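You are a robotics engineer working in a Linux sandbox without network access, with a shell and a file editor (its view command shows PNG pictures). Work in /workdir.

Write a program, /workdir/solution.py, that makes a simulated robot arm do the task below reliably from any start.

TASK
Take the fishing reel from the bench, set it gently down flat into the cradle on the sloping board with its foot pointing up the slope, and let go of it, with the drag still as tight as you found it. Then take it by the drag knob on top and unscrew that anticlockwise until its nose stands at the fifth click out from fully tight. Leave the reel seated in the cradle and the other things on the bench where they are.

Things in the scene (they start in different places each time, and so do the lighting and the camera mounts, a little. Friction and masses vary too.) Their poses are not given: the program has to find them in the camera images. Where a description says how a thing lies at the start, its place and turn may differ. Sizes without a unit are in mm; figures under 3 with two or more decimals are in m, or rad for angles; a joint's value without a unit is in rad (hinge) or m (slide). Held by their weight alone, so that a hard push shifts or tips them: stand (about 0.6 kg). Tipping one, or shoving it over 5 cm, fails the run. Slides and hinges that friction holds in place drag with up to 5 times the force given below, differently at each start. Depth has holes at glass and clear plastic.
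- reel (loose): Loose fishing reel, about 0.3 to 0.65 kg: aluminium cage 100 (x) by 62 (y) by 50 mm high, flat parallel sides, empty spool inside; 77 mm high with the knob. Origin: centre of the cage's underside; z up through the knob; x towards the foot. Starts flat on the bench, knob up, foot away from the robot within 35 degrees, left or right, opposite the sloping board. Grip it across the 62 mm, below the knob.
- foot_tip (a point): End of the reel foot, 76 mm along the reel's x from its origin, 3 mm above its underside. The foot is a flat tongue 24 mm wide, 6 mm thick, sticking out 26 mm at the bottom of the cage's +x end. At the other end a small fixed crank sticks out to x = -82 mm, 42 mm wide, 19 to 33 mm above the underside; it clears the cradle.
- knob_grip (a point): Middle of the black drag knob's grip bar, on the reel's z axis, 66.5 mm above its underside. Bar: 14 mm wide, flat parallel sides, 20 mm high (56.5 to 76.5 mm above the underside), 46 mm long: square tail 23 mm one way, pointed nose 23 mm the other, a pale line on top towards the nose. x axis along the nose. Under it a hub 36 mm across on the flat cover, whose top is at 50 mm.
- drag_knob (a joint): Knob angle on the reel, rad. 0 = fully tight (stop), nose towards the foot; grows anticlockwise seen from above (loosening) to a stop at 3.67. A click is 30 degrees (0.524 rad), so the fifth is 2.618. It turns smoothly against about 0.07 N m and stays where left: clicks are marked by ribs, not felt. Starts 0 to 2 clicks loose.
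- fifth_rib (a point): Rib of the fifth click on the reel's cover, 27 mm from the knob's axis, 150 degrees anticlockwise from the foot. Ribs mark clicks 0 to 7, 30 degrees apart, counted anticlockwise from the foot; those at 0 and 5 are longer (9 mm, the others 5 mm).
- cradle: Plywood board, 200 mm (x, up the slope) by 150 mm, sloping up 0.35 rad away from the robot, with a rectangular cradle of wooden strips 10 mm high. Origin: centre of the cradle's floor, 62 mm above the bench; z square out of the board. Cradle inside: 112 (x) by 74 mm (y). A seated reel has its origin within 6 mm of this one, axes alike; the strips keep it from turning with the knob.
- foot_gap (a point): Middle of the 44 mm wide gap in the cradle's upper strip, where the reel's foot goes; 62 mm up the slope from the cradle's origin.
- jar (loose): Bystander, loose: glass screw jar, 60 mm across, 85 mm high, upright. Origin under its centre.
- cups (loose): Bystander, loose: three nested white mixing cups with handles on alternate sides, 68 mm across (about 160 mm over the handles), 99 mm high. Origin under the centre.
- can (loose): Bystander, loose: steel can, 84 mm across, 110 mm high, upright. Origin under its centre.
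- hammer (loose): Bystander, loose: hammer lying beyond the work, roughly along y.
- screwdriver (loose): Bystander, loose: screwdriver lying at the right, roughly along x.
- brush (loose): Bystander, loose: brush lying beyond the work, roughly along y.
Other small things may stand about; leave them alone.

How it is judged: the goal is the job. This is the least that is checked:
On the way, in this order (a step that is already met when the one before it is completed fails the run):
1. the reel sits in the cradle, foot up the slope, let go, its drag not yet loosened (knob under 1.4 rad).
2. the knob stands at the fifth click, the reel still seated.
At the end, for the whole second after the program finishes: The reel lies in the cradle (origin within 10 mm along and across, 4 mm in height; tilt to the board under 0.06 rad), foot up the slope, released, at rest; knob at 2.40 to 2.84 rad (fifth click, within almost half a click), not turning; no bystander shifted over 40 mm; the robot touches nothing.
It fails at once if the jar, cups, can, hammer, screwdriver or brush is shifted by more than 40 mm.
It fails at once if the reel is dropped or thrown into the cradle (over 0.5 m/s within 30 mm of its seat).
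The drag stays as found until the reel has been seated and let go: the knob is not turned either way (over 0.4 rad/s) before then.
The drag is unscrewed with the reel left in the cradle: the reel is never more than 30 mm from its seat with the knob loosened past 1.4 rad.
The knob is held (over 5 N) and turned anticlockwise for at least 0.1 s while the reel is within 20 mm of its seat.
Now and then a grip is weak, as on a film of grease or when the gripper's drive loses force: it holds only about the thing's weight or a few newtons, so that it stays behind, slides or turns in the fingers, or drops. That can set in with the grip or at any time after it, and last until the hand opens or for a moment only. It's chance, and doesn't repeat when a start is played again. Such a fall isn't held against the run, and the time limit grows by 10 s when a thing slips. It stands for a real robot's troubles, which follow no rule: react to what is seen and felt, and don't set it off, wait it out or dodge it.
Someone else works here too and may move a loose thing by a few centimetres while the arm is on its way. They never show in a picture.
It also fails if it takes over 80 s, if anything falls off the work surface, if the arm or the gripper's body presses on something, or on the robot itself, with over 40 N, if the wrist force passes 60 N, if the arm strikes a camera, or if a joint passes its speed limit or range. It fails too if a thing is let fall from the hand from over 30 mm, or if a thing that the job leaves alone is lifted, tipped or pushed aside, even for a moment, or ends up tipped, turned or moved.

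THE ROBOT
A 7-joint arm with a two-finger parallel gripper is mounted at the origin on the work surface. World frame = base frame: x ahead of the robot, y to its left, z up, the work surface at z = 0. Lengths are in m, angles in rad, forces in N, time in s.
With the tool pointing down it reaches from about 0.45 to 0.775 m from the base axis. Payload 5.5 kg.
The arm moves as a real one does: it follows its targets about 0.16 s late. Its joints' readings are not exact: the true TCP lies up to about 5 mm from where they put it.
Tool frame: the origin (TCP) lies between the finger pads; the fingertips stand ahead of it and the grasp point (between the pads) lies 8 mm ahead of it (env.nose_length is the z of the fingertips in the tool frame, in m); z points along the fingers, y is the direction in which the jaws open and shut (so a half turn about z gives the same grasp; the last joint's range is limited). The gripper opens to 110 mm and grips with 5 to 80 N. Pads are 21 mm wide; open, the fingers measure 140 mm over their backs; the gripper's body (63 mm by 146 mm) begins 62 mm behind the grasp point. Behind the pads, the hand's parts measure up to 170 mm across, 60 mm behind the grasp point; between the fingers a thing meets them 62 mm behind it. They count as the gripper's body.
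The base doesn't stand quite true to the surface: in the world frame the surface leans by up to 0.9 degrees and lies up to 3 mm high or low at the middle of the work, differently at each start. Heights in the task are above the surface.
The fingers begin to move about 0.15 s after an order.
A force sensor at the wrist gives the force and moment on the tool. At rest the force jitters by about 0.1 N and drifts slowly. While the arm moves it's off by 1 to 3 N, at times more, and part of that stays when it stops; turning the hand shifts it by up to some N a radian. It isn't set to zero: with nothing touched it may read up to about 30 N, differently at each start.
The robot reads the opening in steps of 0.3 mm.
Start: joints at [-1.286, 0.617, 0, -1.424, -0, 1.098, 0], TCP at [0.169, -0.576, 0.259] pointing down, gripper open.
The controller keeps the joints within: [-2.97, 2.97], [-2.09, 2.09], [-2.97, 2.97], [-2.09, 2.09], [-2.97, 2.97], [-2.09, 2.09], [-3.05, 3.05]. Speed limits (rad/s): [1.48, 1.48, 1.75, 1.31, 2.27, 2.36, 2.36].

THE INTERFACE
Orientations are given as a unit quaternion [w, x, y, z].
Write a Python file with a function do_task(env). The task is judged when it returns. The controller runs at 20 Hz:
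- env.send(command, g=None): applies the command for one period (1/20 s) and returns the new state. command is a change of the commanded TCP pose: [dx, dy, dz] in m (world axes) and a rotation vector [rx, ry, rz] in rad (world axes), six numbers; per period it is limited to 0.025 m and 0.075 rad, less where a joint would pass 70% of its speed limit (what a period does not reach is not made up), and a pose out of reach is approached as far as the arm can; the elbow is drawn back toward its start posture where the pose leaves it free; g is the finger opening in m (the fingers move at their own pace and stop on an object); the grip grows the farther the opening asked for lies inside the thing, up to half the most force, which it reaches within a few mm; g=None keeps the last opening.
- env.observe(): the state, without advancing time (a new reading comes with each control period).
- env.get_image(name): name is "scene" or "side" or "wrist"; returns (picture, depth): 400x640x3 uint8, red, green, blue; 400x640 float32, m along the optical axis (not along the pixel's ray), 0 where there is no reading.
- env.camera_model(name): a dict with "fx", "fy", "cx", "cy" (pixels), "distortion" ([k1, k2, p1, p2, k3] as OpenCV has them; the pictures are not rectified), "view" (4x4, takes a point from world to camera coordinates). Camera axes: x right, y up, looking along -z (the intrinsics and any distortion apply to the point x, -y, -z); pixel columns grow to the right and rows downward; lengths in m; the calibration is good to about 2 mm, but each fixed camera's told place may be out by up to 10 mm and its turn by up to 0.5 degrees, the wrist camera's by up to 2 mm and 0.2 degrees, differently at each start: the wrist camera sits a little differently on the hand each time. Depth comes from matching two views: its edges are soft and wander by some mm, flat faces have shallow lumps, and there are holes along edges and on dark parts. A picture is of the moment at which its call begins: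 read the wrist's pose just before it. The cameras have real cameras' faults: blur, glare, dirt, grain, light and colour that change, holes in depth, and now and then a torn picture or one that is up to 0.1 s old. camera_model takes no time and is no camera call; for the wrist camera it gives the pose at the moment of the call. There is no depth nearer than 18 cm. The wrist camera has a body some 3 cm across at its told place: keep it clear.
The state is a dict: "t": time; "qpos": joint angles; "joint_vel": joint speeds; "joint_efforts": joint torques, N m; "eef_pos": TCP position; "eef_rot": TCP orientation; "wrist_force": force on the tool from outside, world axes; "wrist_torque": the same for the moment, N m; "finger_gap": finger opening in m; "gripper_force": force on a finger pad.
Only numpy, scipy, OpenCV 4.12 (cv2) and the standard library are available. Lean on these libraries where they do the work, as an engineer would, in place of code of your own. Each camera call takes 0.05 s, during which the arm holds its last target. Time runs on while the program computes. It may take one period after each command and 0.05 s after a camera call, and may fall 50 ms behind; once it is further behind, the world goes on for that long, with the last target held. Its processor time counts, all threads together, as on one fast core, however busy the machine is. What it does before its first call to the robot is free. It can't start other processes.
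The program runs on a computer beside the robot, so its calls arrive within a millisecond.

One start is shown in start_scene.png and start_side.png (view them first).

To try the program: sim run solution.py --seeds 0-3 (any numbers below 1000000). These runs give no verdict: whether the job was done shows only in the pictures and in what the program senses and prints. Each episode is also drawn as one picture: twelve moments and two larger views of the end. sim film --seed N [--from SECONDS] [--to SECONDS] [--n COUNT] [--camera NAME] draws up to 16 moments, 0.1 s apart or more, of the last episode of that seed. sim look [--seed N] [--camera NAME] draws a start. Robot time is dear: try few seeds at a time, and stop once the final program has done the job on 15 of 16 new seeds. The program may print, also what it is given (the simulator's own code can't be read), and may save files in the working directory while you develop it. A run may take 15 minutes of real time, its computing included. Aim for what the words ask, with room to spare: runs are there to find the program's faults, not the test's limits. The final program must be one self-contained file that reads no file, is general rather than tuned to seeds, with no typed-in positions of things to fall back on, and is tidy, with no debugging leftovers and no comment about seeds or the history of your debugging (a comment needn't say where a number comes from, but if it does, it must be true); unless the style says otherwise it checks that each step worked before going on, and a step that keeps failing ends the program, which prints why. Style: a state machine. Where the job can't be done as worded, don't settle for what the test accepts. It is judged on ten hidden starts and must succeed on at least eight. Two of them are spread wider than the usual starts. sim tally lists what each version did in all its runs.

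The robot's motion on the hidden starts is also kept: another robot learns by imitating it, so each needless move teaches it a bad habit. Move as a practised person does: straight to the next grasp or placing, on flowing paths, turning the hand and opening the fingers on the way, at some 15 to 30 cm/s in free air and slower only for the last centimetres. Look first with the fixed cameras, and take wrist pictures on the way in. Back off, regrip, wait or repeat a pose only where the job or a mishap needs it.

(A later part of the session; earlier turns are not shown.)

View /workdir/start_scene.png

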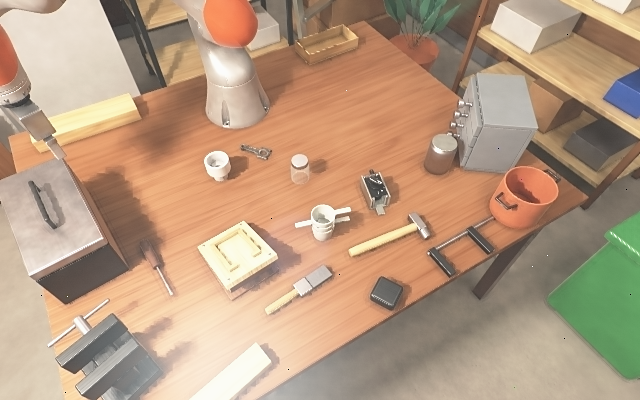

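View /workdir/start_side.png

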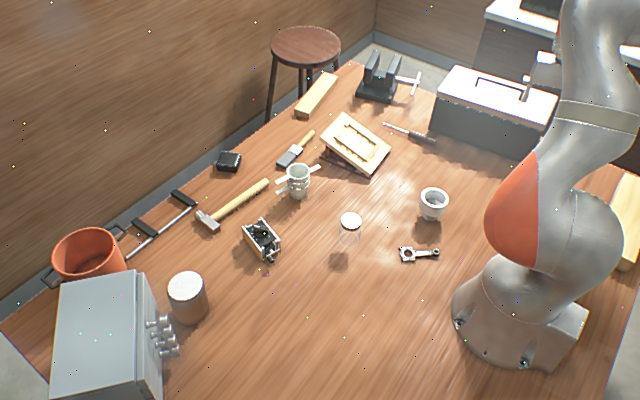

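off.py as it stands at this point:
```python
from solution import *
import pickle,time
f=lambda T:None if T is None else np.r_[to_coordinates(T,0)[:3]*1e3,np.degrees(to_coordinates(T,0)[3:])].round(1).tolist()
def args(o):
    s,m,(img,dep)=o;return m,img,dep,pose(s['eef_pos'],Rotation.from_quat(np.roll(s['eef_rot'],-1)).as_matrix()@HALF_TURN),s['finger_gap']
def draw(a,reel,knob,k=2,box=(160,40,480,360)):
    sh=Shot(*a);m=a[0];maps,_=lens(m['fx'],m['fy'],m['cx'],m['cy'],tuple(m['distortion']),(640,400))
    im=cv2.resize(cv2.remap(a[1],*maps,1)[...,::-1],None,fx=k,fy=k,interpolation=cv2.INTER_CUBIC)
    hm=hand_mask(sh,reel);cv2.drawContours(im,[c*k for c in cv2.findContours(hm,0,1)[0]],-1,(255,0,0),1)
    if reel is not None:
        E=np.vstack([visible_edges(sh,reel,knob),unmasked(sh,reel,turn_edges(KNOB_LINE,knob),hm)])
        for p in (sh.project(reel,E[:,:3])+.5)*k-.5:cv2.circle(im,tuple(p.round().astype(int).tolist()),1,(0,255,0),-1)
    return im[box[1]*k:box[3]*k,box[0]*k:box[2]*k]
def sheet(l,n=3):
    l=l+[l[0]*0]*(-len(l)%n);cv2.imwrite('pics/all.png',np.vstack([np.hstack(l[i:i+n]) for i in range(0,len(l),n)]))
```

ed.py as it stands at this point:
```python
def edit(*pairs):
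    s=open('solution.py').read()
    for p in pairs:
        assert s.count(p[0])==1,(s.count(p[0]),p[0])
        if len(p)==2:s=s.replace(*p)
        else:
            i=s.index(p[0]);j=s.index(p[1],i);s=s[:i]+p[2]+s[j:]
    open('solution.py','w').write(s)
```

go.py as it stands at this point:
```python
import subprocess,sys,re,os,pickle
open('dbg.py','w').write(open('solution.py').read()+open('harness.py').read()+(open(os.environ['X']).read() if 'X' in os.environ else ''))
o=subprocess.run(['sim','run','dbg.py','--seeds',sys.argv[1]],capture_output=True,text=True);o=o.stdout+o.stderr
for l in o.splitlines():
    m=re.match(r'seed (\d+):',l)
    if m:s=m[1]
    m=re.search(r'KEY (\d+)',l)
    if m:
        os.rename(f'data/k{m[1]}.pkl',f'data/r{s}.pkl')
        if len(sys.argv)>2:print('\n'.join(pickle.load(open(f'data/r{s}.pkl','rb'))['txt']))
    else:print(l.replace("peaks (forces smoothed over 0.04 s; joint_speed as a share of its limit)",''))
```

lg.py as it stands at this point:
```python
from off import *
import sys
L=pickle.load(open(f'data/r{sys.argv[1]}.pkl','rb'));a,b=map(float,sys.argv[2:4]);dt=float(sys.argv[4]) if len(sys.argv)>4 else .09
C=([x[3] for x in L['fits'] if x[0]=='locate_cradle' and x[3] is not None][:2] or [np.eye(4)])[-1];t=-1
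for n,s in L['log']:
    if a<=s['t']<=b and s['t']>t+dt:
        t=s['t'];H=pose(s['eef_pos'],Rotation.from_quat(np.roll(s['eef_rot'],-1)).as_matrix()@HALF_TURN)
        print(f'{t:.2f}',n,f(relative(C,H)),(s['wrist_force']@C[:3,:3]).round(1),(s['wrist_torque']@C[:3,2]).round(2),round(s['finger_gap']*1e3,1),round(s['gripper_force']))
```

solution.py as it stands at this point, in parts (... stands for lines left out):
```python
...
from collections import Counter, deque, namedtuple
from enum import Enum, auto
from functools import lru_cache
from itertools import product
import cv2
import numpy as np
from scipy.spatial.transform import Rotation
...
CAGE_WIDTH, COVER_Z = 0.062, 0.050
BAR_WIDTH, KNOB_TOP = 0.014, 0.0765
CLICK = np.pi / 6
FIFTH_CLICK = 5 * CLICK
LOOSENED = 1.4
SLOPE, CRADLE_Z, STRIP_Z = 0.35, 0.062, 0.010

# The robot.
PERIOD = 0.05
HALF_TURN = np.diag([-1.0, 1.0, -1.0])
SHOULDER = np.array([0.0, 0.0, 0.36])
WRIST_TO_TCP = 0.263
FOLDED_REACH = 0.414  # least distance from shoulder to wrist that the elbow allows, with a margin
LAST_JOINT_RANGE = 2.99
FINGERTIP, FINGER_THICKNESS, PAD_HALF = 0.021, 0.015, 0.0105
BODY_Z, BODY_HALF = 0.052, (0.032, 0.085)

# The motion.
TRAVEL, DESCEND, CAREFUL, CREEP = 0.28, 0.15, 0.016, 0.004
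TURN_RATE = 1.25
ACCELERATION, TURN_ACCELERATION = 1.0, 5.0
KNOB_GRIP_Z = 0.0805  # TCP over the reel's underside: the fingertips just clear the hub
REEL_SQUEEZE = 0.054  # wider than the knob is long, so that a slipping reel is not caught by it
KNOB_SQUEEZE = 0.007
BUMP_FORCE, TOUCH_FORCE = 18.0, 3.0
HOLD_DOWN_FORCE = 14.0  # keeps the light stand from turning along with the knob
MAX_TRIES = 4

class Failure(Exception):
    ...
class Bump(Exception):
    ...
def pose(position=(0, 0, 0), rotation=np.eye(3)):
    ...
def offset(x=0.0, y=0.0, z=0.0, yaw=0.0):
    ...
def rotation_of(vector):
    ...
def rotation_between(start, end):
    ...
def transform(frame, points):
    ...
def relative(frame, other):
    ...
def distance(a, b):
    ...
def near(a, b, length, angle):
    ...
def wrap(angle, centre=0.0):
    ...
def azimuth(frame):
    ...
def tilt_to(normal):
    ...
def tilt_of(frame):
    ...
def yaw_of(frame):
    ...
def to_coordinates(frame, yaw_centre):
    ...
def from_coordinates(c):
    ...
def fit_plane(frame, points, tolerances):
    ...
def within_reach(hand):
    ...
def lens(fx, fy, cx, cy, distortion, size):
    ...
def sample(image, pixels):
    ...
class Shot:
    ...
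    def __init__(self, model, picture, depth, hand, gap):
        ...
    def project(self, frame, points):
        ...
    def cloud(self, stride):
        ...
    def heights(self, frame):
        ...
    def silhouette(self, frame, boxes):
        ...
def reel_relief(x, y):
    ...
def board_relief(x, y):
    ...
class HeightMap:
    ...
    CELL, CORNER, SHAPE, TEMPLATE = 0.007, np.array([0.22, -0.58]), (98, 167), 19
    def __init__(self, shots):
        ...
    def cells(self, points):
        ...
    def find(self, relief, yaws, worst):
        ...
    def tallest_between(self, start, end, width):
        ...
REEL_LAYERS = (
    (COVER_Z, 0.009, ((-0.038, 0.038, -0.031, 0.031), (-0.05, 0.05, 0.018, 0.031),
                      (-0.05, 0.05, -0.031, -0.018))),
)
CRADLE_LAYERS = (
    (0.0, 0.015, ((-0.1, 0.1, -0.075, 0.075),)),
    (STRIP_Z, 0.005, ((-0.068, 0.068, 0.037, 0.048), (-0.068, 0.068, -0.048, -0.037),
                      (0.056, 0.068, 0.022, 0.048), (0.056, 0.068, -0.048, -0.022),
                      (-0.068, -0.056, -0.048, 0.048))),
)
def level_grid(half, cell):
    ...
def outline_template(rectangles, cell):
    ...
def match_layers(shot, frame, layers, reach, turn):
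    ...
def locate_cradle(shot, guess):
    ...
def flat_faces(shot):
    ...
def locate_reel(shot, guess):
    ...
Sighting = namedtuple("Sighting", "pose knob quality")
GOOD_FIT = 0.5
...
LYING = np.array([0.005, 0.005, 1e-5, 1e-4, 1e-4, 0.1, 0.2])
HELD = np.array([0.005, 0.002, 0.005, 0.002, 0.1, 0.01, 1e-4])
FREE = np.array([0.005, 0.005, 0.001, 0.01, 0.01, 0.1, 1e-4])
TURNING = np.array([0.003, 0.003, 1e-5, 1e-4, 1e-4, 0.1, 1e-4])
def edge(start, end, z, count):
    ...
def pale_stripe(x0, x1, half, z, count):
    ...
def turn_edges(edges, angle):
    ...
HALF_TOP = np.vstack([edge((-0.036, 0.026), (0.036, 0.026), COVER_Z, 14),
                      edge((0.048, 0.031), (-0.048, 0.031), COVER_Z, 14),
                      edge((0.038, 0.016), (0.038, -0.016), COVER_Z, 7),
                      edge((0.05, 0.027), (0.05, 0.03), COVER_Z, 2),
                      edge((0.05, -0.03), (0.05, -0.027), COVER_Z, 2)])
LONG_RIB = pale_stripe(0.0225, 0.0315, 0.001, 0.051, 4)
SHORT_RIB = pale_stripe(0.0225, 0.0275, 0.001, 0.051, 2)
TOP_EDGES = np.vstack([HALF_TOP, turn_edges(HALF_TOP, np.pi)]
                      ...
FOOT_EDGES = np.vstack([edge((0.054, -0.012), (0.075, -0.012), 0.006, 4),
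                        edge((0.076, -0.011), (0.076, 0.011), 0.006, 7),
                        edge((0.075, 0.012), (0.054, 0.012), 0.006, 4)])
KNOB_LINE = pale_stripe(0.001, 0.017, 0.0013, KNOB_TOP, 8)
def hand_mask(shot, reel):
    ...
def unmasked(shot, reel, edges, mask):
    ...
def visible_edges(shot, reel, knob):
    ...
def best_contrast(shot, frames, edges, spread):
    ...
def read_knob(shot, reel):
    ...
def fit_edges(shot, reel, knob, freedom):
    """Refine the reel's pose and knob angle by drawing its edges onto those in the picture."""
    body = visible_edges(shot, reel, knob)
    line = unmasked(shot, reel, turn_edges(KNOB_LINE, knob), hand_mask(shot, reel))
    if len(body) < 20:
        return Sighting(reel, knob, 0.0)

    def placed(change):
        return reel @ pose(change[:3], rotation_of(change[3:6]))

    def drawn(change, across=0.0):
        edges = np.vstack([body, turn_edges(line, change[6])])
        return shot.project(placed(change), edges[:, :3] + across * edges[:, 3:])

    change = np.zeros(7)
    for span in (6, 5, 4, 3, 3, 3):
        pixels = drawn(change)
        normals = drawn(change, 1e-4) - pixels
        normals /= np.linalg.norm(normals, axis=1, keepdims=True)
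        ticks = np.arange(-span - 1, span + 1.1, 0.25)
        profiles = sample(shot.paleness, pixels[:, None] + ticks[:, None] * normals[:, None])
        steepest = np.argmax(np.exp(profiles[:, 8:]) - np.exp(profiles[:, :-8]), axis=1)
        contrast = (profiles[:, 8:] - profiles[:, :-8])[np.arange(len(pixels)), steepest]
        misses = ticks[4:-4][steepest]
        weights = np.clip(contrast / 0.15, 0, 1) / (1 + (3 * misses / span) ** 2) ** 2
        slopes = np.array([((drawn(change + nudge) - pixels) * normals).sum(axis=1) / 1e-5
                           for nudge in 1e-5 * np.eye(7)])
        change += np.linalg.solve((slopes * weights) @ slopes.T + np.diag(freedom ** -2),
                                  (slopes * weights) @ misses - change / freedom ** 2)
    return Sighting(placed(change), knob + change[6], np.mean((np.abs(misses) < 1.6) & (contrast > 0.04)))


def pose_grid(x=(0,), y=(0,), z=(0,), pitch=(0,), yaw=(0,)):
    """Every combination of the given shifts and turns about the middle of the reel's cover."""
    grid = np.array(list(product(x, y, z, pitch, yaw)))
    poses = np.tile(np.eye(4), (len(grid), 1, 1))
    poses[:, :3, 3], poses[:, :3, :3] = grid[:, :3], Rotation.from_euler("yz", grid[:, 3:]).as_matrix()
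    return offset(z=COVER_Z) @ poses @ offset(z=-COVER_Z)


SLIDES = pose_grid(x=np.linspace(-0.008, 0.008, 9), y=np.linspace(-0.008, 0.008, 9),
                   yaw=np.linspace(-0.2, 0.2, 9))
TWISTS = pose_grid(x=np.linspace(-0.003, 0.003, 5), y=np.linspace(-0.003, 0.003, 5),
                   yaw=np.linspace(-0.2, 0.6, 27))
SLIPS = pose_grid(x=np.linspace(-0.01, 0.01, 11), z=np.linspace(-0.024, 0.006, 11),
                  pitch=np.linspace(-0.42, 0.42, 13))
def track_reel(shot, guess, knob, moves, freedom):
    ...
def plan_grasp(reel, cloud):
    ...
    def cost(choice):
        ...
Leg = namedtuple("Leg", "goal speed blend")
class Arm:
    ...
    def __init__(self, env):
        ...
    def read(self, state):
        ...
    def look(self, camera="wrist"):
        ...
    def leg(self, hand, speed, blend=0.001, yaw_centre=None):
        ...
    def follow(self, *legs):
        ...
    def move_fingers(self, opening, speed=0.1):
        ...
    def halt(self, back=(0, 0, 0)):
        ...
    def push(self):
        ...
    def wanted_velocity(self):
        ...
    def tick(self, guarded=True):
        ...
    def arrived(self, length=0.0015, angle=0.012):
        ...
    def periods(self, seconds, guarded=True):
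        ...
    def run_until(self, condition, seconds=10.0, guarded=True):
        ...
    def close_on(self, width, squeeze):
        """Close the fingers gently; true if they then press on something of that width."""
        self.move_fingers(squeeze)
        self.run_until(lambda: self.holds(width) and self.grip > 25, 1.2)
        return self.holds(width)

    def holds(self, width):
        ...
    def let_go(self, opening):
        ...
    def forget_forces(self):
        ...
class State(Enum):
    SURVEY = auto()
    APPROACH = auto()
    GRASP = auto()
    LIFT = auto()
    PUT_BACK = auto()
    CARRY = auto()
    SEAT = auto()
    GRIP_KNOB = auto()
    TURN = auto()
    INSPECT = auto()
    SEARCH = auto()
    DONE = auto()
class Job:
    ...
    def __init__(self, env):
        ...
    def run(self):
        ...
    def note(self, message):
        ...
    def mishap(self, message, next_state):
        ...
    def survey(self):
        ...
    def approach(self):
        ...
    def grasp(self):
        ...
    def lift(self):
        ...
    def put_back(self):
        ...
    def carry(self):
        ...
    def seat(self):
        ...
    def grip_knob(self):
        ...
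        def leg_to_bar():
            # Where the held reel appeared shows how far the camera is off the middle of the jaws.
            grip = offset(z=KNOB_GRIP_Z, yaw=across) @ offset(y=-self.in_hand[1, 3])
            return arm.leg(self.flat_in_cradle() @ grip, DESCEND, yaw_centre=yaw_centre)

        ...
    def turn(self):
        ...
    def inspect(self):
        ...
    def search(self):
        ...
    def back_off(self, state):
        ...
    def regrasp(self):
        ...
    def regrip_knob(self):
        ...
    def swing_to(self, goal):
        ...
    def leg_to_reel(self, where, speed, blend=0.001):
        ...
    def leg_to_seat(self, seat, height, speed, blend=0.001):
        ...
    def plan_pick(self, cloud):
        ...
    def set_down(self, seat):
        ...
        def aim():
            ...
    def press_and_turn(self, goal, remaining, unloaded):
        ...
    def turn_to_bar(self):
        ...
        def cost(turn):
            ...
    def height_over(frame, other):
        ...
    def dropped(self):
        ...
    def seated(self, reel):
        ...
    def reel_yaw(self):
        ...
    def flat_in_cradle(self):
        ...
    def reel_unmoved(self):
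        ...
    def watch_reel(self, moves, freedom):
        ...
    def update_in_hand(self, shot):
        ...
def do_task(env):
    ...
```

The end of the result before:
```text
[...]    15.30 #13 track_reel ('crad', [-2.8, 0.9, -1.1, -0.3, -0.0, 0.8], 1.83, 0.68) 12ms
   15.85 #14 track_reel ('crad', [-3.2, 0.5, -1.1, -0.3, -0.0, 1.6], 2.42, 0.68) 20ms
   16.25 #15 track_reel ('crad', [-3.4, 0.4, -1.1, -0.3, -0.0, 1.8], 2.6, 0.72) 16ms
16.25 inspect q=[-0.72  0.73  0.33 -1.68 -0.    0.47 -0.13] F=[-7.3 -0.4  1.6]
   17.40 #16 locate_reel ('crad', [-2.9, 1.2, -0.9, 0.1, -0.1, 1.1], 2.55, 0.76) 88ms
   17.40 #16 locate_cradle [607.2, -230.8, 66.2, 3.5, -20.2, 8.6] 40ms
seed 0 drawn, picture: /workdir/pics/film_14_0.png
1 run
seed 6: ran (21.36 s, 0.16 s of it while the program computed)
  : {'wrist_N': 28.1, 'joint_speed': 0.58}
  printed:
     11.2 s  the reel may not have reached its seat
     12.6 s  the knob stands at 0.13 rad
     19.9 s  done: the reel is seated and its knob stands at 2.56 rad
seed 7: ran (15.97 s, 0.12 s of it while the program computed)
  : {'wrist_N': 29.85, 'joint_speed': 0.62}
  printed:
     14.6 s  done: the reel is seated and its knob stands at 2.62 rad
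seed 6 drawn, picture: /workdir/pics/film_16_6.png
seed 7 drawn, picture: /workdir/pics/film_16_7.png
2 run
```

```bash
cd /workdir; python3 lg.py 4 11.8 12.9 .04; python3 lg.py 4 15.2 16.3; python3 lg.py 6 9.4 11.3; python3 -c "
from off import *
print('\n'.join(pickle.load(open('data/r6.pkl','rb'))['txt']))"
cat > sh.py <<'E'
from off import *
import sys
l=[]
for a in sys.argv[1:]:
    s,n=a.split(':');n=int(n);L=pickle.load(open(f'data/r{s}.pkl','rb'));n%=len(L['shots'])
    x=[x for x in L['fits'] if x[1]==n and x[0]!='locate_cradle'][-1]
    r=x[3] or (x[2][0],0);im=draw(L['shots'][n],*r[:2]).copy();cv2.putText(im,a,(5,25),0,1,(0,0,255),2);l.append(im)
sheet(l)
E
python3 sh.py 0:2 0:12 0:15 4:13 4:15 6:-1
```

View /workdir/pics/all.png

```text
11.81 grip_knob [-2.4, -1.1, 83.0, 0.1, 5.1, 18.0] [-1.6 -2.3 -0.5] -0.01 73.6 0
11.86 grip_knob [-2.4, -1.0, 82.6, 0.1, 5.0, 21.0] [-2.  -2.6 -0.7] 0.02 67.0 0
11.91 grip_knob [-2.4, -1.0, 82.1, 0.2, 4.9, 23.8] [-2.1 -2.4 -0.4] 0.03 59.8 0
11.96 grip_knob [-2.3, -1.0, 81.7, 0.2, 4.9, 26.2] [-1.4 -2.1 -0.2] 0.03 52.3 0
12.01 grip_knob [-2.3, -1.0, 81.4, 0.2, 4.8, 28.3] [-1.1 -2.3 -0.7] 0.0 45.1 0
12.06 grip_knob [-2.2, -1.0, 81.1, 0.3, 4.8, 29.9] [-1.8 -1.8 -1. ] 0.02 41.9 0
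12.16 grip_knob [-2.2, -1.0, 80.7, 0.3, 4.8, 31.9] [-1.2 -1.2 -0.7] 0.0 40.2 0
12.21 grip_knob [-2.5, -1.0, 80.6, 0.3, 4.8, 32.3] [-1.4 -1.4 -0.8] 0.02 40.2 0
12.26 grip_knob [-3.1, -1.0, 80.6, 0.3, 5.0, 32.5] [-1.2 -0.8 -1. ] 0.02 39.9 0
12.31 grip_knob [-3.7, -0.9, 80.6, 0.3, 5.1, 32.6] [ 0.8 -4.2 -0.6] 0.05 37.0 1
12.36 grip_knob [-3.9, -1.1, 80.6, 0.4, 5.2, 32.6] [ 2.1 -3.7  2.7] 0.07 32.4 2
12.41 grip_knob [-4.1, -1.1, 80.6, 0.4, 5.2, 32.6] [ 3.3 -4.4  4.2] 0.09 27.8 3
12.46 grip_knob [-4.3, -1.0, 80.7, 0.4, 5.3, 32.6] [ 3.3 -0.5 12.9] -0.14 24.5 40
12.51 grip_knob [-4.4, -0.9, 80.7, 0.4, 5.3, 32.6] [ 2.6  0.7 16.1] -0.17 23.9 42
12.56 grip_knob [-4.6, -0.8, 80.8, 0.4, 5.3, 32.7] [ 0.5  0.8 21.2] -0.14 15.7 31
12.61 grip_knob [-4.6, -0.8, 80.8, 0.4, 5.3, 32.7] [ 0.6  1.4 22.8] -0.02 13.7 75
12.66 grip_knob [-4.5, -0.8, 81.3, 0.4, 5.3, 32.7] [ 2.8 -5.1  3.1] 0.07 13.7 72
12.71 grip_knob [-4.2, -0.8, 82.2, 0.4, 5.3, 32.6] [ 1.7 -2.9 -1.5] 0.04 13.7 69
12.76 grip_knob [-4.5, -0.6, 82.8, 0.4, 5.4, 32.6] [-1.3 -1.3 -0.9] 0.01 19.3 0
12.81 grip_knob [-4.5, -0.5, 83.2, 0.4, 5.4, 32.7] [-1.  -1.7 -0.8] 0.0 26.5 0
12.86 grip_knob [-4.4, -0.5, 83.5, 0.4, 5.4, 32.7] [-1.3 -1.5 -1.3] 0.0 33.7 0
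15.21 grip_knob [-6.3, 1.2, 81.6, 0.2, 5.7, 36.1] [-0.8 -1.3 -1.2] -0.01 89.9 0
15.31 grip_knob [-6.5, 1.3, 81.1, 0.2, 5.7, 36.0] [-0.9 -1.2 -1.5] 0.01 83.4 0
15.41 grip_knob [-6.6, 1.5, 81.0, 0.2, 5.8, 35.9] [-1.1 -1.3 -0.7] 0.02 75.2 0
15.51 grip_knob [-6.7, 1.6, 80.9, 0.2, 5.8, 35.8] [-1.2 -1.4 -1.1] 0.01 65.4 0
15.61 grip_knob [-6.8, 1.6, 80.9, 0.2, 5.8, 35.8] [-1.1 -1.3 -0.9] 0.01 55.3 0
15.71 grip_knob [-6.8, 1.6, 80.9, 0.2, 5.8, 35.8] [-1.1 -1.5 -0.8] 0.0 45.5 0
15.81 grip_knob [-6.4, 1.5, 80.9, 0.2, 5.8, 35.8] [ 1.  -3.4  1.3] 0.05 35.3 1
15.91 grip_knob [-6.2, 1.4, 81.0, 0.2, 5.7, 35.8] [ 1.6 -2.   5.8] -0.11 25.5 30
16.01 grip_knob [-6.3, 1.5, 81.0, 0.2, 5.7, 35.8] [ 2.1 -2.4  8.5] -0.11 24.9 40
16.11 grip_knob [-6.3, 1.5, 81.0, 0.2, 5.7, 35.8] [ 2.  -2.2  8.4] -0.12 24.9 39
16.21 grip_knob [-6.2, 1.6, 81.0, 0.2, 5.7, 35.8] [ 1.7 -1.7  8.6] -0.11 24.9 39
9.40 carry [1.5, 5.9, 126.1, -0.1, -0.1, -0.0] [-9.4  5.4 -1.7] 0.35 61.8 40
9.55 carry [1.1, 3.9, 118.2, -0.1, -0.6, 0.1] [-10.1   6.2  -1.9] 0.36 61.8 40
9.65 seat [0.7, 3.0, 112.8, -0.0, -1.1, 0.1] [-9.4  6.4 -0.6] 0.36 61.8 40
9.75 seat [-0.4, 1.9, 103.8, -0.0, -1.7, 0.2] [-9.9  5.3 -1.3] 0.37 61.8 40
9.85 seat [-1.8, 0.9, 93.0, 0.0, -2.3, 0.3] [-10.8   5.9  -2.1] 0.37 61.8 40
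9.95 seat [-2.6, 0.2, 82.5, 0.0, -2.7, 0.3] [-10.4   5.3  -2.5] 0.38 61.8 40
10.05 seat [-3.1, -0.1, 73.3, 0.0, -2.8, 0.3] [-9.8  6.2 -2.2] 0.37 61.8 40
10.15 seat [-3.2, -0.3, 65.9, 0.0, -3.0, 0.3] [-9.1  5.7 -1.3] 0.36 61.8 40
10.25 seat [-3.5, -0.5, 58.2, 0.0, -3.1, 0.3] [-9.7  5.7 -2.8] 0.37 61.8 40
10.35 seat [-3.7, -0.6, 53.7, 0.0, -3.1, 0.3] [-10.4   6.1  -2.7] 0.38 61.8 40
10.45 seat [-3.7, -0.6, 51.5, 0.0, -3.2, 0.3] [-10.    6.1  -2. ] 0.37 61.8 40
10.55 seat [-3.7, -0.7, 49.8, 0.0, -3.2, 0.3] [-9.6  6.  -1.9] 0.36 61.8 40
10.65 seat [-3.7, -0.7, 48.2, 0.0, -3.2, 0.3] [-9.8  5.4 -1.7] 0.38 61.8 40
10.75 seat [-3.7, -0.7, 46.6, 0.0, -3.2, 0.3] [-10.2   5.3  -1.8] 0.38 61.8 40
10.85 seat [-3.7, -0.7, 45.0, 0.0, -3.2, 0.3] [-9.6  5.7 -1.6] 0.38 61.8 40
10.95 seat [-3.7, -0.7, 43.5, 0.0, -3.2, 0.3] [-8.1  6.6  8.7] 0.3 61.8 40
11.05 seat [-3.4, -0.7, 43.0, 0.0, -3.2, 0.3] [-6.8  7.1 13.4] 0.28 61.8 40
11.15 seat [-3.6, -0.7, 43.3, 0.0, -3.2, 0.3] [-8.4  5.7  2.3] 0.37 66.4 0
11.25 inspect [-3.7, -0.7, 43.4, 0.0, -3.2, 0.3] [-8.4  5.8  2.5] 0.35 76.2 0
0.00 survey q=[-1.29  0.62  0.   -1.42 -0.    1.1  -0.  ] F=[-3.   7.9  0.9]
0.05 approach q=[-1.29  0.62 -0.   -1.42  0.    1.1   0.  ] F=[-3.2  7.9  0.9] [514.0, 309.0, 0.0, -0.0, 0.0, -25.8] [500.0, -279.0, 62.0, -2.0, -20.0, -5.7]
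   4.30 #2 locate_reel ('w', [508.7, 309.4, 9.2, 0.7, 0.5, -17.9], 0.14, 0.89) 47ms
   4.50 #3 locate_reel ('w', [508.4, 310.0, 9.1, 0.8, 0.4, -18.5], 0.14, 0.92) 45ms
4.55 grasp q=[ 0.42  0.69  0.17 -1.47 -0.13  0.99  1.06] F=[-8.1  8.1  1.7] [0.0, 0.0, 41.0, -0.0, 0.0, 0.0] 0.09
   5.10 #4 track_reel ('w', [507.5, 309.8, 7.8, 0.7, 1.0, -18.5], 0.14, 0.92) 8ms
   6.20 #5 track_reel ('w', [508.4, 310.2, 9.1, 0.8, 0.4, -18.9], 0.15, 0.59) 16ms
6.20 lift q=[ 0.47  0.92  0.1  -1.51 -0.1   0.71  0.93] F=[-8.1  7.3  1.7]
   6.55 #6 track_reel ('hand', [-0.4, 0.5, -41.8, -0.0, 0.8, 0.0], 0.15, 0.77) 28ms
   6.80 #7 track_reel ('hand', [-0.9, 0.4, -40.4, -0.0, 1.8, -0.1], 0.15, 0.73) 29ms
6.80 carry q=[ 0.48  0.8   0.1  -1.52 -0.07  0.83  0.91] F=[-7.6  8.  -3.4]
   9.25 #8 track_reel ('hand', [-1.2, 0.8, -39.2, 0.0, 3.2, -0.3], 0.15, 0.63) 32ms
   9.35 #8 locate_cradle [495.1, -275.0, 69.2, -1.9, -19.6, -5.4] 44ms
   9.45 #9 track_reel ('hand', [-1.3, 0.8, -40.9, -0.0, 1.7, -1.1], 0.15, 0.68) 32ms
   9.55 #9 locate_cradle [495.0, -276.0, 69.3, -1.9, -19.6, -5.5] 40ms
9.55 seat q=[-0.81  0.48  0.23 -1.97  0.17  0.4  -0.67] F=[-8.2  7.  -5.2]
   9.95 #10 track_reel ('hand', [-1.3, 0.8, -38.7, 0.0, 3.4, -0.4], 0.15, 0.65) 28ms
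   10.25 #11 track_reel ('hand', [-1.3, 0.8, -39.4, 0.0, 3.2, -0.3], 0.15, 0.67) 24ms
11.20 inspect q=[-0.84  0.67  0.28 -1.95  0.18  0.2  -0.73] F=[-7.7  6.4 -0.5]
   12.45 #12 locate_reel ('crad', [-6.4, 0.1, -0.2, 0.0, 0.1, -0.2], 0.13, 0.86) 54ms
   12.45 #12 locate_cradle [494.9, -276.0, 69.4, -2.0, -19.6, -5.7] 44ms
   12.50 #13 locate_reel ('crad', [-6.4, 0.1, -0.3, 0.1, 0.1, -0.1], 0.13, 0.86) 48ms
   12.50 #13 locate_cradle [494.0, -275.9, 69.0, -2.0, -19.5, -5.7] 40ms
   12.55 #14 locate_reel ('crad', [-5.3, 0.2, -0.3, 0.1, 0.0, -0.1], 0.13, 0.86) 68ms
   12.55 #14 locate_cradle [494.0, -275.9, 69.0, -2.0, -19.5, -5.8] 32ms
12.55 grip_knob q=[-0.95  0.35  0.33 -2.02  0.22  0.46 -0.75] F=[-7.6  6.5  0. ] [-5.3, 0.1, -0.4, 0.2, -0.0, -0.0]
   15.40 #15 track_reel ('crad', [-4.6, -1.4, -1.3, -0.0, 0.2, -0.7], 0.13, 0.8) 8ms
16.20 turn q=[-0.41  0.58 -0.26 -1.95  0.78  0.43  1.83] F=[-0.6 -0.4  3. ]
   17.80 #16 track_reel ('crad', [-4.0, -0.5, -1.3, -0.0, 0.2, 2.0], 1.82, 0.62) 20ms
   18.35 #17 track_reel ('crad', [-4.4, 0.6, -1.3, -0.0, 0.2, 3.6], 2.39, 0.72) 24ms
   18.80 #18 track_reel ('crad', [-4.6, 0.6, -1.3, -0.0, 0.2, 4.7], 2.6, 0.79) 20ms
18.80 inspect q=[-0.9   0.59  0.36 -1.95 -0.09  0.33  0.02] F=[-8.1 10.7 16.8]
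   19.95 #19 locate_reel ('crad', [-4.0, 0.7, -0.0, 0.5, -0.1, 4.5], 2.56, 0.85) 85ms
   19.95 #19 locate_cradle [495.3, -276.0, 69.9, -1.5, -19.6, -4.3] 44ms
```

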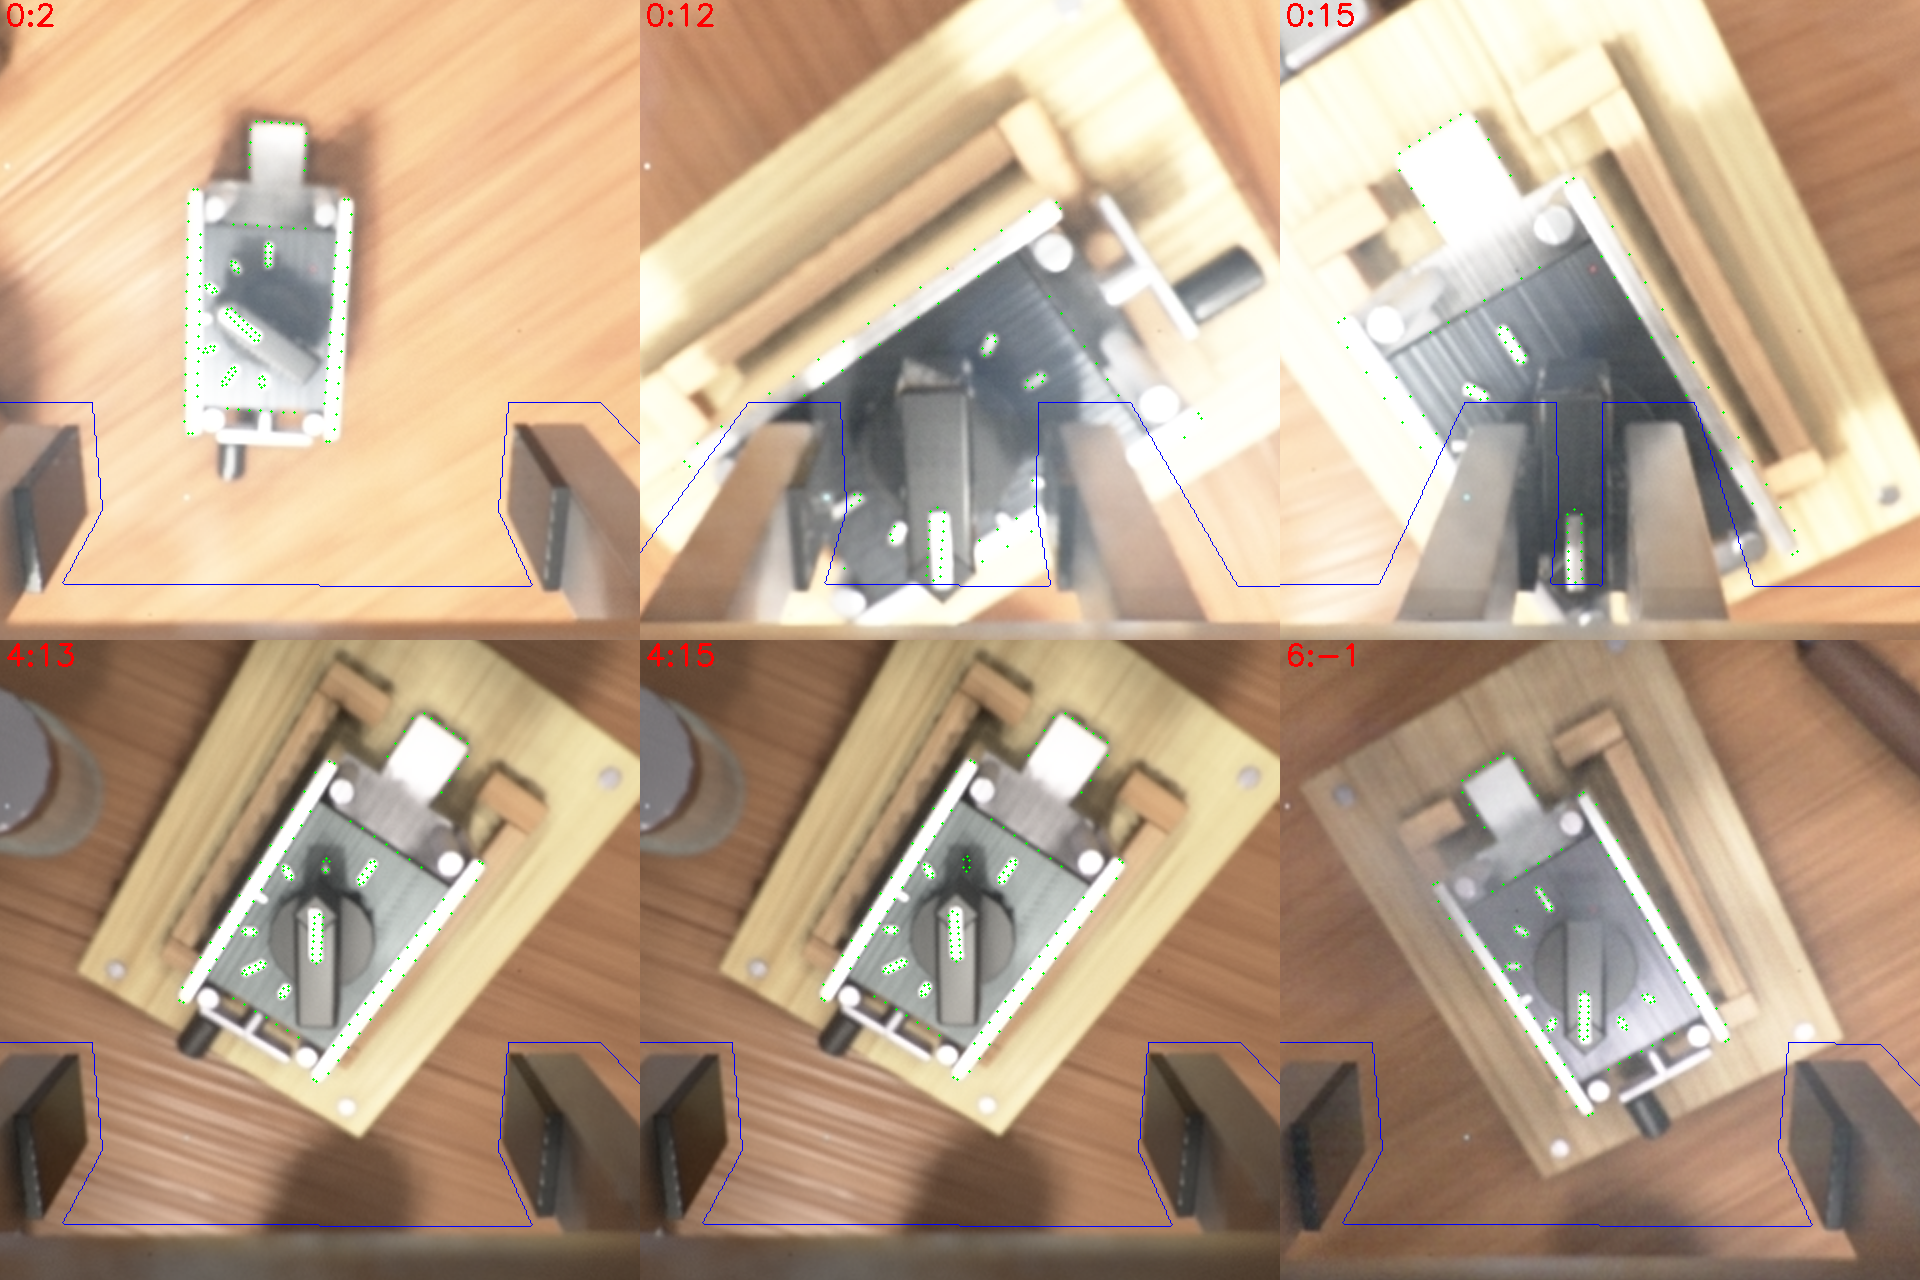

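```bash
cd /workdir; cat > e3.py <<'E'
from ed import edit
edit(
('    change = np.zeros(7)\n','\n\ndef pose_grid','''    # The eighth unknown is the bloom: the pixels by which glare makes all pale parts look wider.
    change, freedom = np.zeros(8), np.r_[freedom, 1.0]
    for span in (6, 5, 5, 4, 4, 4):
        pixels = drawn(change)
        normals = drawn(change, 1e-4) - pixels
        normals /= np.linalg.norm(normals, axis=1, keepdims=True)
        ticks = np.arange(-span - 1, span + 1.1, 0.25)
        profiles = sample(shot.paleness, pixels[:, None] + (ticks - change[7])[:, None] * normals[:, None])
        steepest = np.argmax(np.exp(profiles[:, 8:]) - np.exp(profiles[:, :-8]), axis=1)
        contrast = (profiles[:, 8:] - profiles[:, :-8])[np.arange(len(pixels)), steepest]
        misses = ticks[4:-4][steepest]
        weights = np.clip(contrast / 0.1, 0, 1) / (1 + (2.5 * misses / span) ** 2) ** 2
        slopes = np.array([((drawn(change + nudge) - pixels) * normals).sum(axis=1) / 1e-5
                           for nudge in 1e-5 * np.eye(7, 8)] + [-np.ones(len(pixels))])
        change += np.linalg.solve((slopes * weights) @ slopes.T + np.diag(freedom ** -2),
                                  (slopes * weights) @ misses - change / freedom ** 2)
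    return Sighting(placed(change), knob + change[6], np.mean((np.abs(misses) < 1.6) & (contrast > 0.03)))
'''),
('KNOB_GRIP_Z = 0.0805','KNOB_GRIP_Z = 0.0815'),
('FOLDED_REACH = 0.414','FOLDED_REACH = 0.413'),
('''            grip = offset(z=KNOB_GRIP_Z, yaw=across) @ offset(y=-self.in_hand[1, 3])
            return arm.leg(self.flat_in_cradle() @ grip, DESCEND, yaw_centre=yaw_centre)
''','''            grip = self.flat_in_cradle() @ offset(z=KNOB_GRIP_Z, yaw=across) @ offset(y=-self.in_hand[1, 3])
            # A hand that has to lean dips one fingertip towards the hub.
            dip = 0.022 * tilt_of(relative(grip, within_reach(grip)))
            return arm.leg(grip @ offset(z=dip), DESCEND, yaw_centre=yaw_centre)
'''),
('self.grip > 25, 1.2)\n','self.grip > 25, 1.2, guarded=False)\n'),
)
E
python3 e3.py
cat > rp.py <<'E'
from off import *
import sys
for s in sys.argv[1:]:
    L=pickle.load(open(f'data/r{s}.pkl','rb'));ref=None;print('seed',s)
    for name,n,a,r in L['fits']:
        sh=Shot(*L['shots'][n])
        if name=='locate_reel':
            x=locate_reel(sh,a[0])
            if x:
                fl=x.pose@offset(yaw=np.pi);print(n,'L',f(x.pose),np.round(x[1:],2),'flip',round(fit_edges(sh,fl,read_knob(sh,fl),LYING).quality,2))
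            else:print(n,'L None')
        elif name=='track_reel' and abs(sh.gap-.062)<.002:
            if ref is None:
                x=track_reel(sh,*a,SLIDES,LYING);ref=relative(sh.hand,x.pose)
            x=track_reel(sh,sh.hand@ref,a[1],SLIPS,HELD);print(n,'H',x and (f(relative(sh.hand@ref,x.pose)),round(x[2],2)))
E
python3 rp.py 0 4 5 6 7; python3 sh.py 6:5 6:7 6:10 4:6 4:10 5:10
```

View /workdir/pics/all.png

```text
seed 0
2 L [528.9, 232.3, 7.7, 1.1, -0.2, -38.5] [0.88 0.69] flip 0.61
3 L [528.7, 232.3, 7.6, 1.1, -0.3, -38.6] [0.97 0.84] flip 0.63
5 H ([0.2, 0.1, -1.1, 0.0, -0.3, -0.1], np.float64(0.79))
6 H ([-0.0, 0.2, -0.9, -0.0, -0.1, -0.1], np.float64(0.79))
7 H ([-0.0, 0.1, -0.8, -0.0, -0.2, -0.3], np.float64(0.71))
8 H ([-1.0, -0.0, 0.4, -0.0, 1.4, 0.4], np.float64(0.77))
9 H ([-1.1, -0.0, 0.5, -0.0, 1.5, 0.3], np.float64(0.77))
10 H ([-0.9, 0.1, 0.5, 0.0, 1.3, 0.3], np.float64(0.83))
11 H ([-0.7, 0.1, 0.4, 0.0, 1.2, 0.3], np.float64(0.87))
16 L [602.2, -231.8, 64.2, 3.5, -20.1, 9.5] [2.61 0.87] flip 0.64
seed 4
2 L [585.1, 198.2, 3.4, 0.3, 0.3, -46.1] [0.58 0.89] flip 0.74
3 L [585.3, 198.2, 3.2, 0.2, 0.1, -46.3] [0.58 0.96] flip 0.76
5 H ([-0.3, 0.1, -0.5, 0.0, 0.2, 0.0], np.float64(0.85))
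6 H ([-0.6, 0.1, -0.4, 0.0, 0.5, 0.0], np.float64(0.82))
7 H ([-0.7, 0.2, -0.1, -0.0, 0.6, 0.1], np.float64(0.91))
8 H ([-0.9, 0.1, -0.1, 0.0, 0.8, 0.1], np.float64(0.81))
9 H ([-0.9, 0.2, 0.3, -0.0, 1.0, -0.2], np.float64(0.81))
10 H ([-1.0, 0.1, 0.1, -0.0, 1.0, 0.1], np.float64(0.74))
11 H ([-1.1, 0.1, -0.1, -0.0, 1.0, 0.1], np.float64(0.74))
13 L [489.6, -115.6, 63.8, -3.8, -19.6, -10.8] [0.56 0.82] flip 0.71
14 L [489.5, -115.6, 63.8, -3.7, -19.6, -10.7] [0.56 0.82] flip 0.69
15 L [489.5, -115.7, 63.8, -3.8, -19.5, -10.7] [0.58 0.78] flip 0.69
20 L [485.5, -105.2, 63.7, -4.4, -19.3, -12.6] [0.6  0.82] flip 0.74
21 L [485.5, -105.0, 63.7, -4.3, -19.4, -12.6] [0.58 0.82] flip 0.69
22 L [485.4, -105.2, 63.6, -4.4, -19.4, -12.6] [0.59 0.84] flip 0.7
seed 5
2 L [556.9, -242.1, -1.1, 0.9, -0.3, 0.2] [1.03 0.95] flip 0.76
3 L [556.7, -242.3, -1.3, 0.8, -0.4, -0.3] [1.03 0.91] flip 0.65
5 H ([-1.0, 0.1, -1.5, -0.0, 0.6, 0.2], np.float64(0.96))
6 H ([-1.0, 0.1, -1.5, -0.0, 0.6, 0.3], np.float64(0.97))
7 H ([-1.1, 0.1, -1.4, -0.0, 0.6, 0.2], np.float64(0.92))
8 H ([-1.3, 0.2, -0.8, -0.0, 1.0, 0.0], np.float64(0.85))
9 H ([-1.2, 0.1, -0.8, -0.0, 1.0, -0.0], np.float64(0.82))
10 H ([-1.2, 0.1, -1.2, -0.0, 0.8, 0.1], np.float64(0.92))
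11 H ([-1.2, 0.1, -1.0, -0.0, 0.9, 0.2], np.float64(0.88))
16 L [509.8, 209.2, 63.2, -4.3, -19.7, -16.4] [2.61 0.86] flip 0.64
seed 6
2 L [508.7, 309.5, 9.2, 0.7, 0.5, -18.0] [0.13 0.9 ] flip 0.75
3 L [508.4, 310.0, 9.1, 0.8, 0.4, -18.5] [0.14 0.94] flip 0.71
5 H ([-0.6, 0.1, -1.3, -0.0, 0.5, 0.4], np.float64(0.81))
6 H ([-0.5, 0.1, -1.5, -0.0, 0.3, 0.4], np.float64(0.84))
7 H ([-1.1, 0.1, -0.7, -0.0, 1.0, 0.2], np.float64(0.78))
8 H ([-0.8, 0.5, -1.1, 0.0, 1.0, 0.1], np.float64(0.82))
9 H ([-1.0, 0.5, -1.2, 0.0, 1.0, 0.1], np.float64(0.85))
10 H ([-0.9, 0.6, -1.6, -0.0, 0.7, -0.1], np.float64(0.79))
11 H ([-1.1, 0.6, -1.7, 0.0, 0.9, -0.0], np.float64(0.85))
12 L [488.9, -275.4, 66.9, -1.9, -19.5, -5.8] [0.14 0.92] flip 0.73
13 L [488.9, -275.3, 66.9, -1.8, -19.4, -6.0] [0.14 0.93] flip 0.74
14 L [489.1, -275.3, 66.9, -1.8, -19.6, -6.0] [0.13 0.9 ] flip 0.74
19 L [490.1, -274.8, 67.6, -1.4, -19.6, -1.3] [2.57 0.87] flip 0.63
seed 7
2 L [476.5, -103.5, 2.0, 0.8, -0.7, -10.0] [0.51 0.93] flip 0.74
3 L [476.5, -103.6, 2.1, 0.7, -0.8, -10.5] [0.49 0.95] flip 0.73
5 H ([-0.5, 0.1, -0.4, -0.0, 0.6, 0.1], np.float64(0.73))
6 H ([-0.5, 0.0, -0.5, -0.0, 0.7, 0.0], np.float64(0.77))
7 H ([-0.7, -0.1, -0.2, -0.0, 0.7, -0.0], np.float64(0.76))
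8 H ([-0.7, -0.3, 0.7, 0.0, 1.0, 0.5], np.float64(0.65))
9 H ([-0.7, -0.3, 0.9, -0.0, 1.0, 0.3], np.float64(0.65))
10 H ([-0.7, -0.4, 0.7, -0.0, 0.9, 0.3], np.float64(0.65))
11 H ([-0.5, -0.3, 0.6, -0.0, 0.7, 0.2], np.float64(0.67))
16 L [458.8, 259.8, 66.5, 4.9, -20.4, 11.2] [2.62 0.9 ] flip 0.7
```

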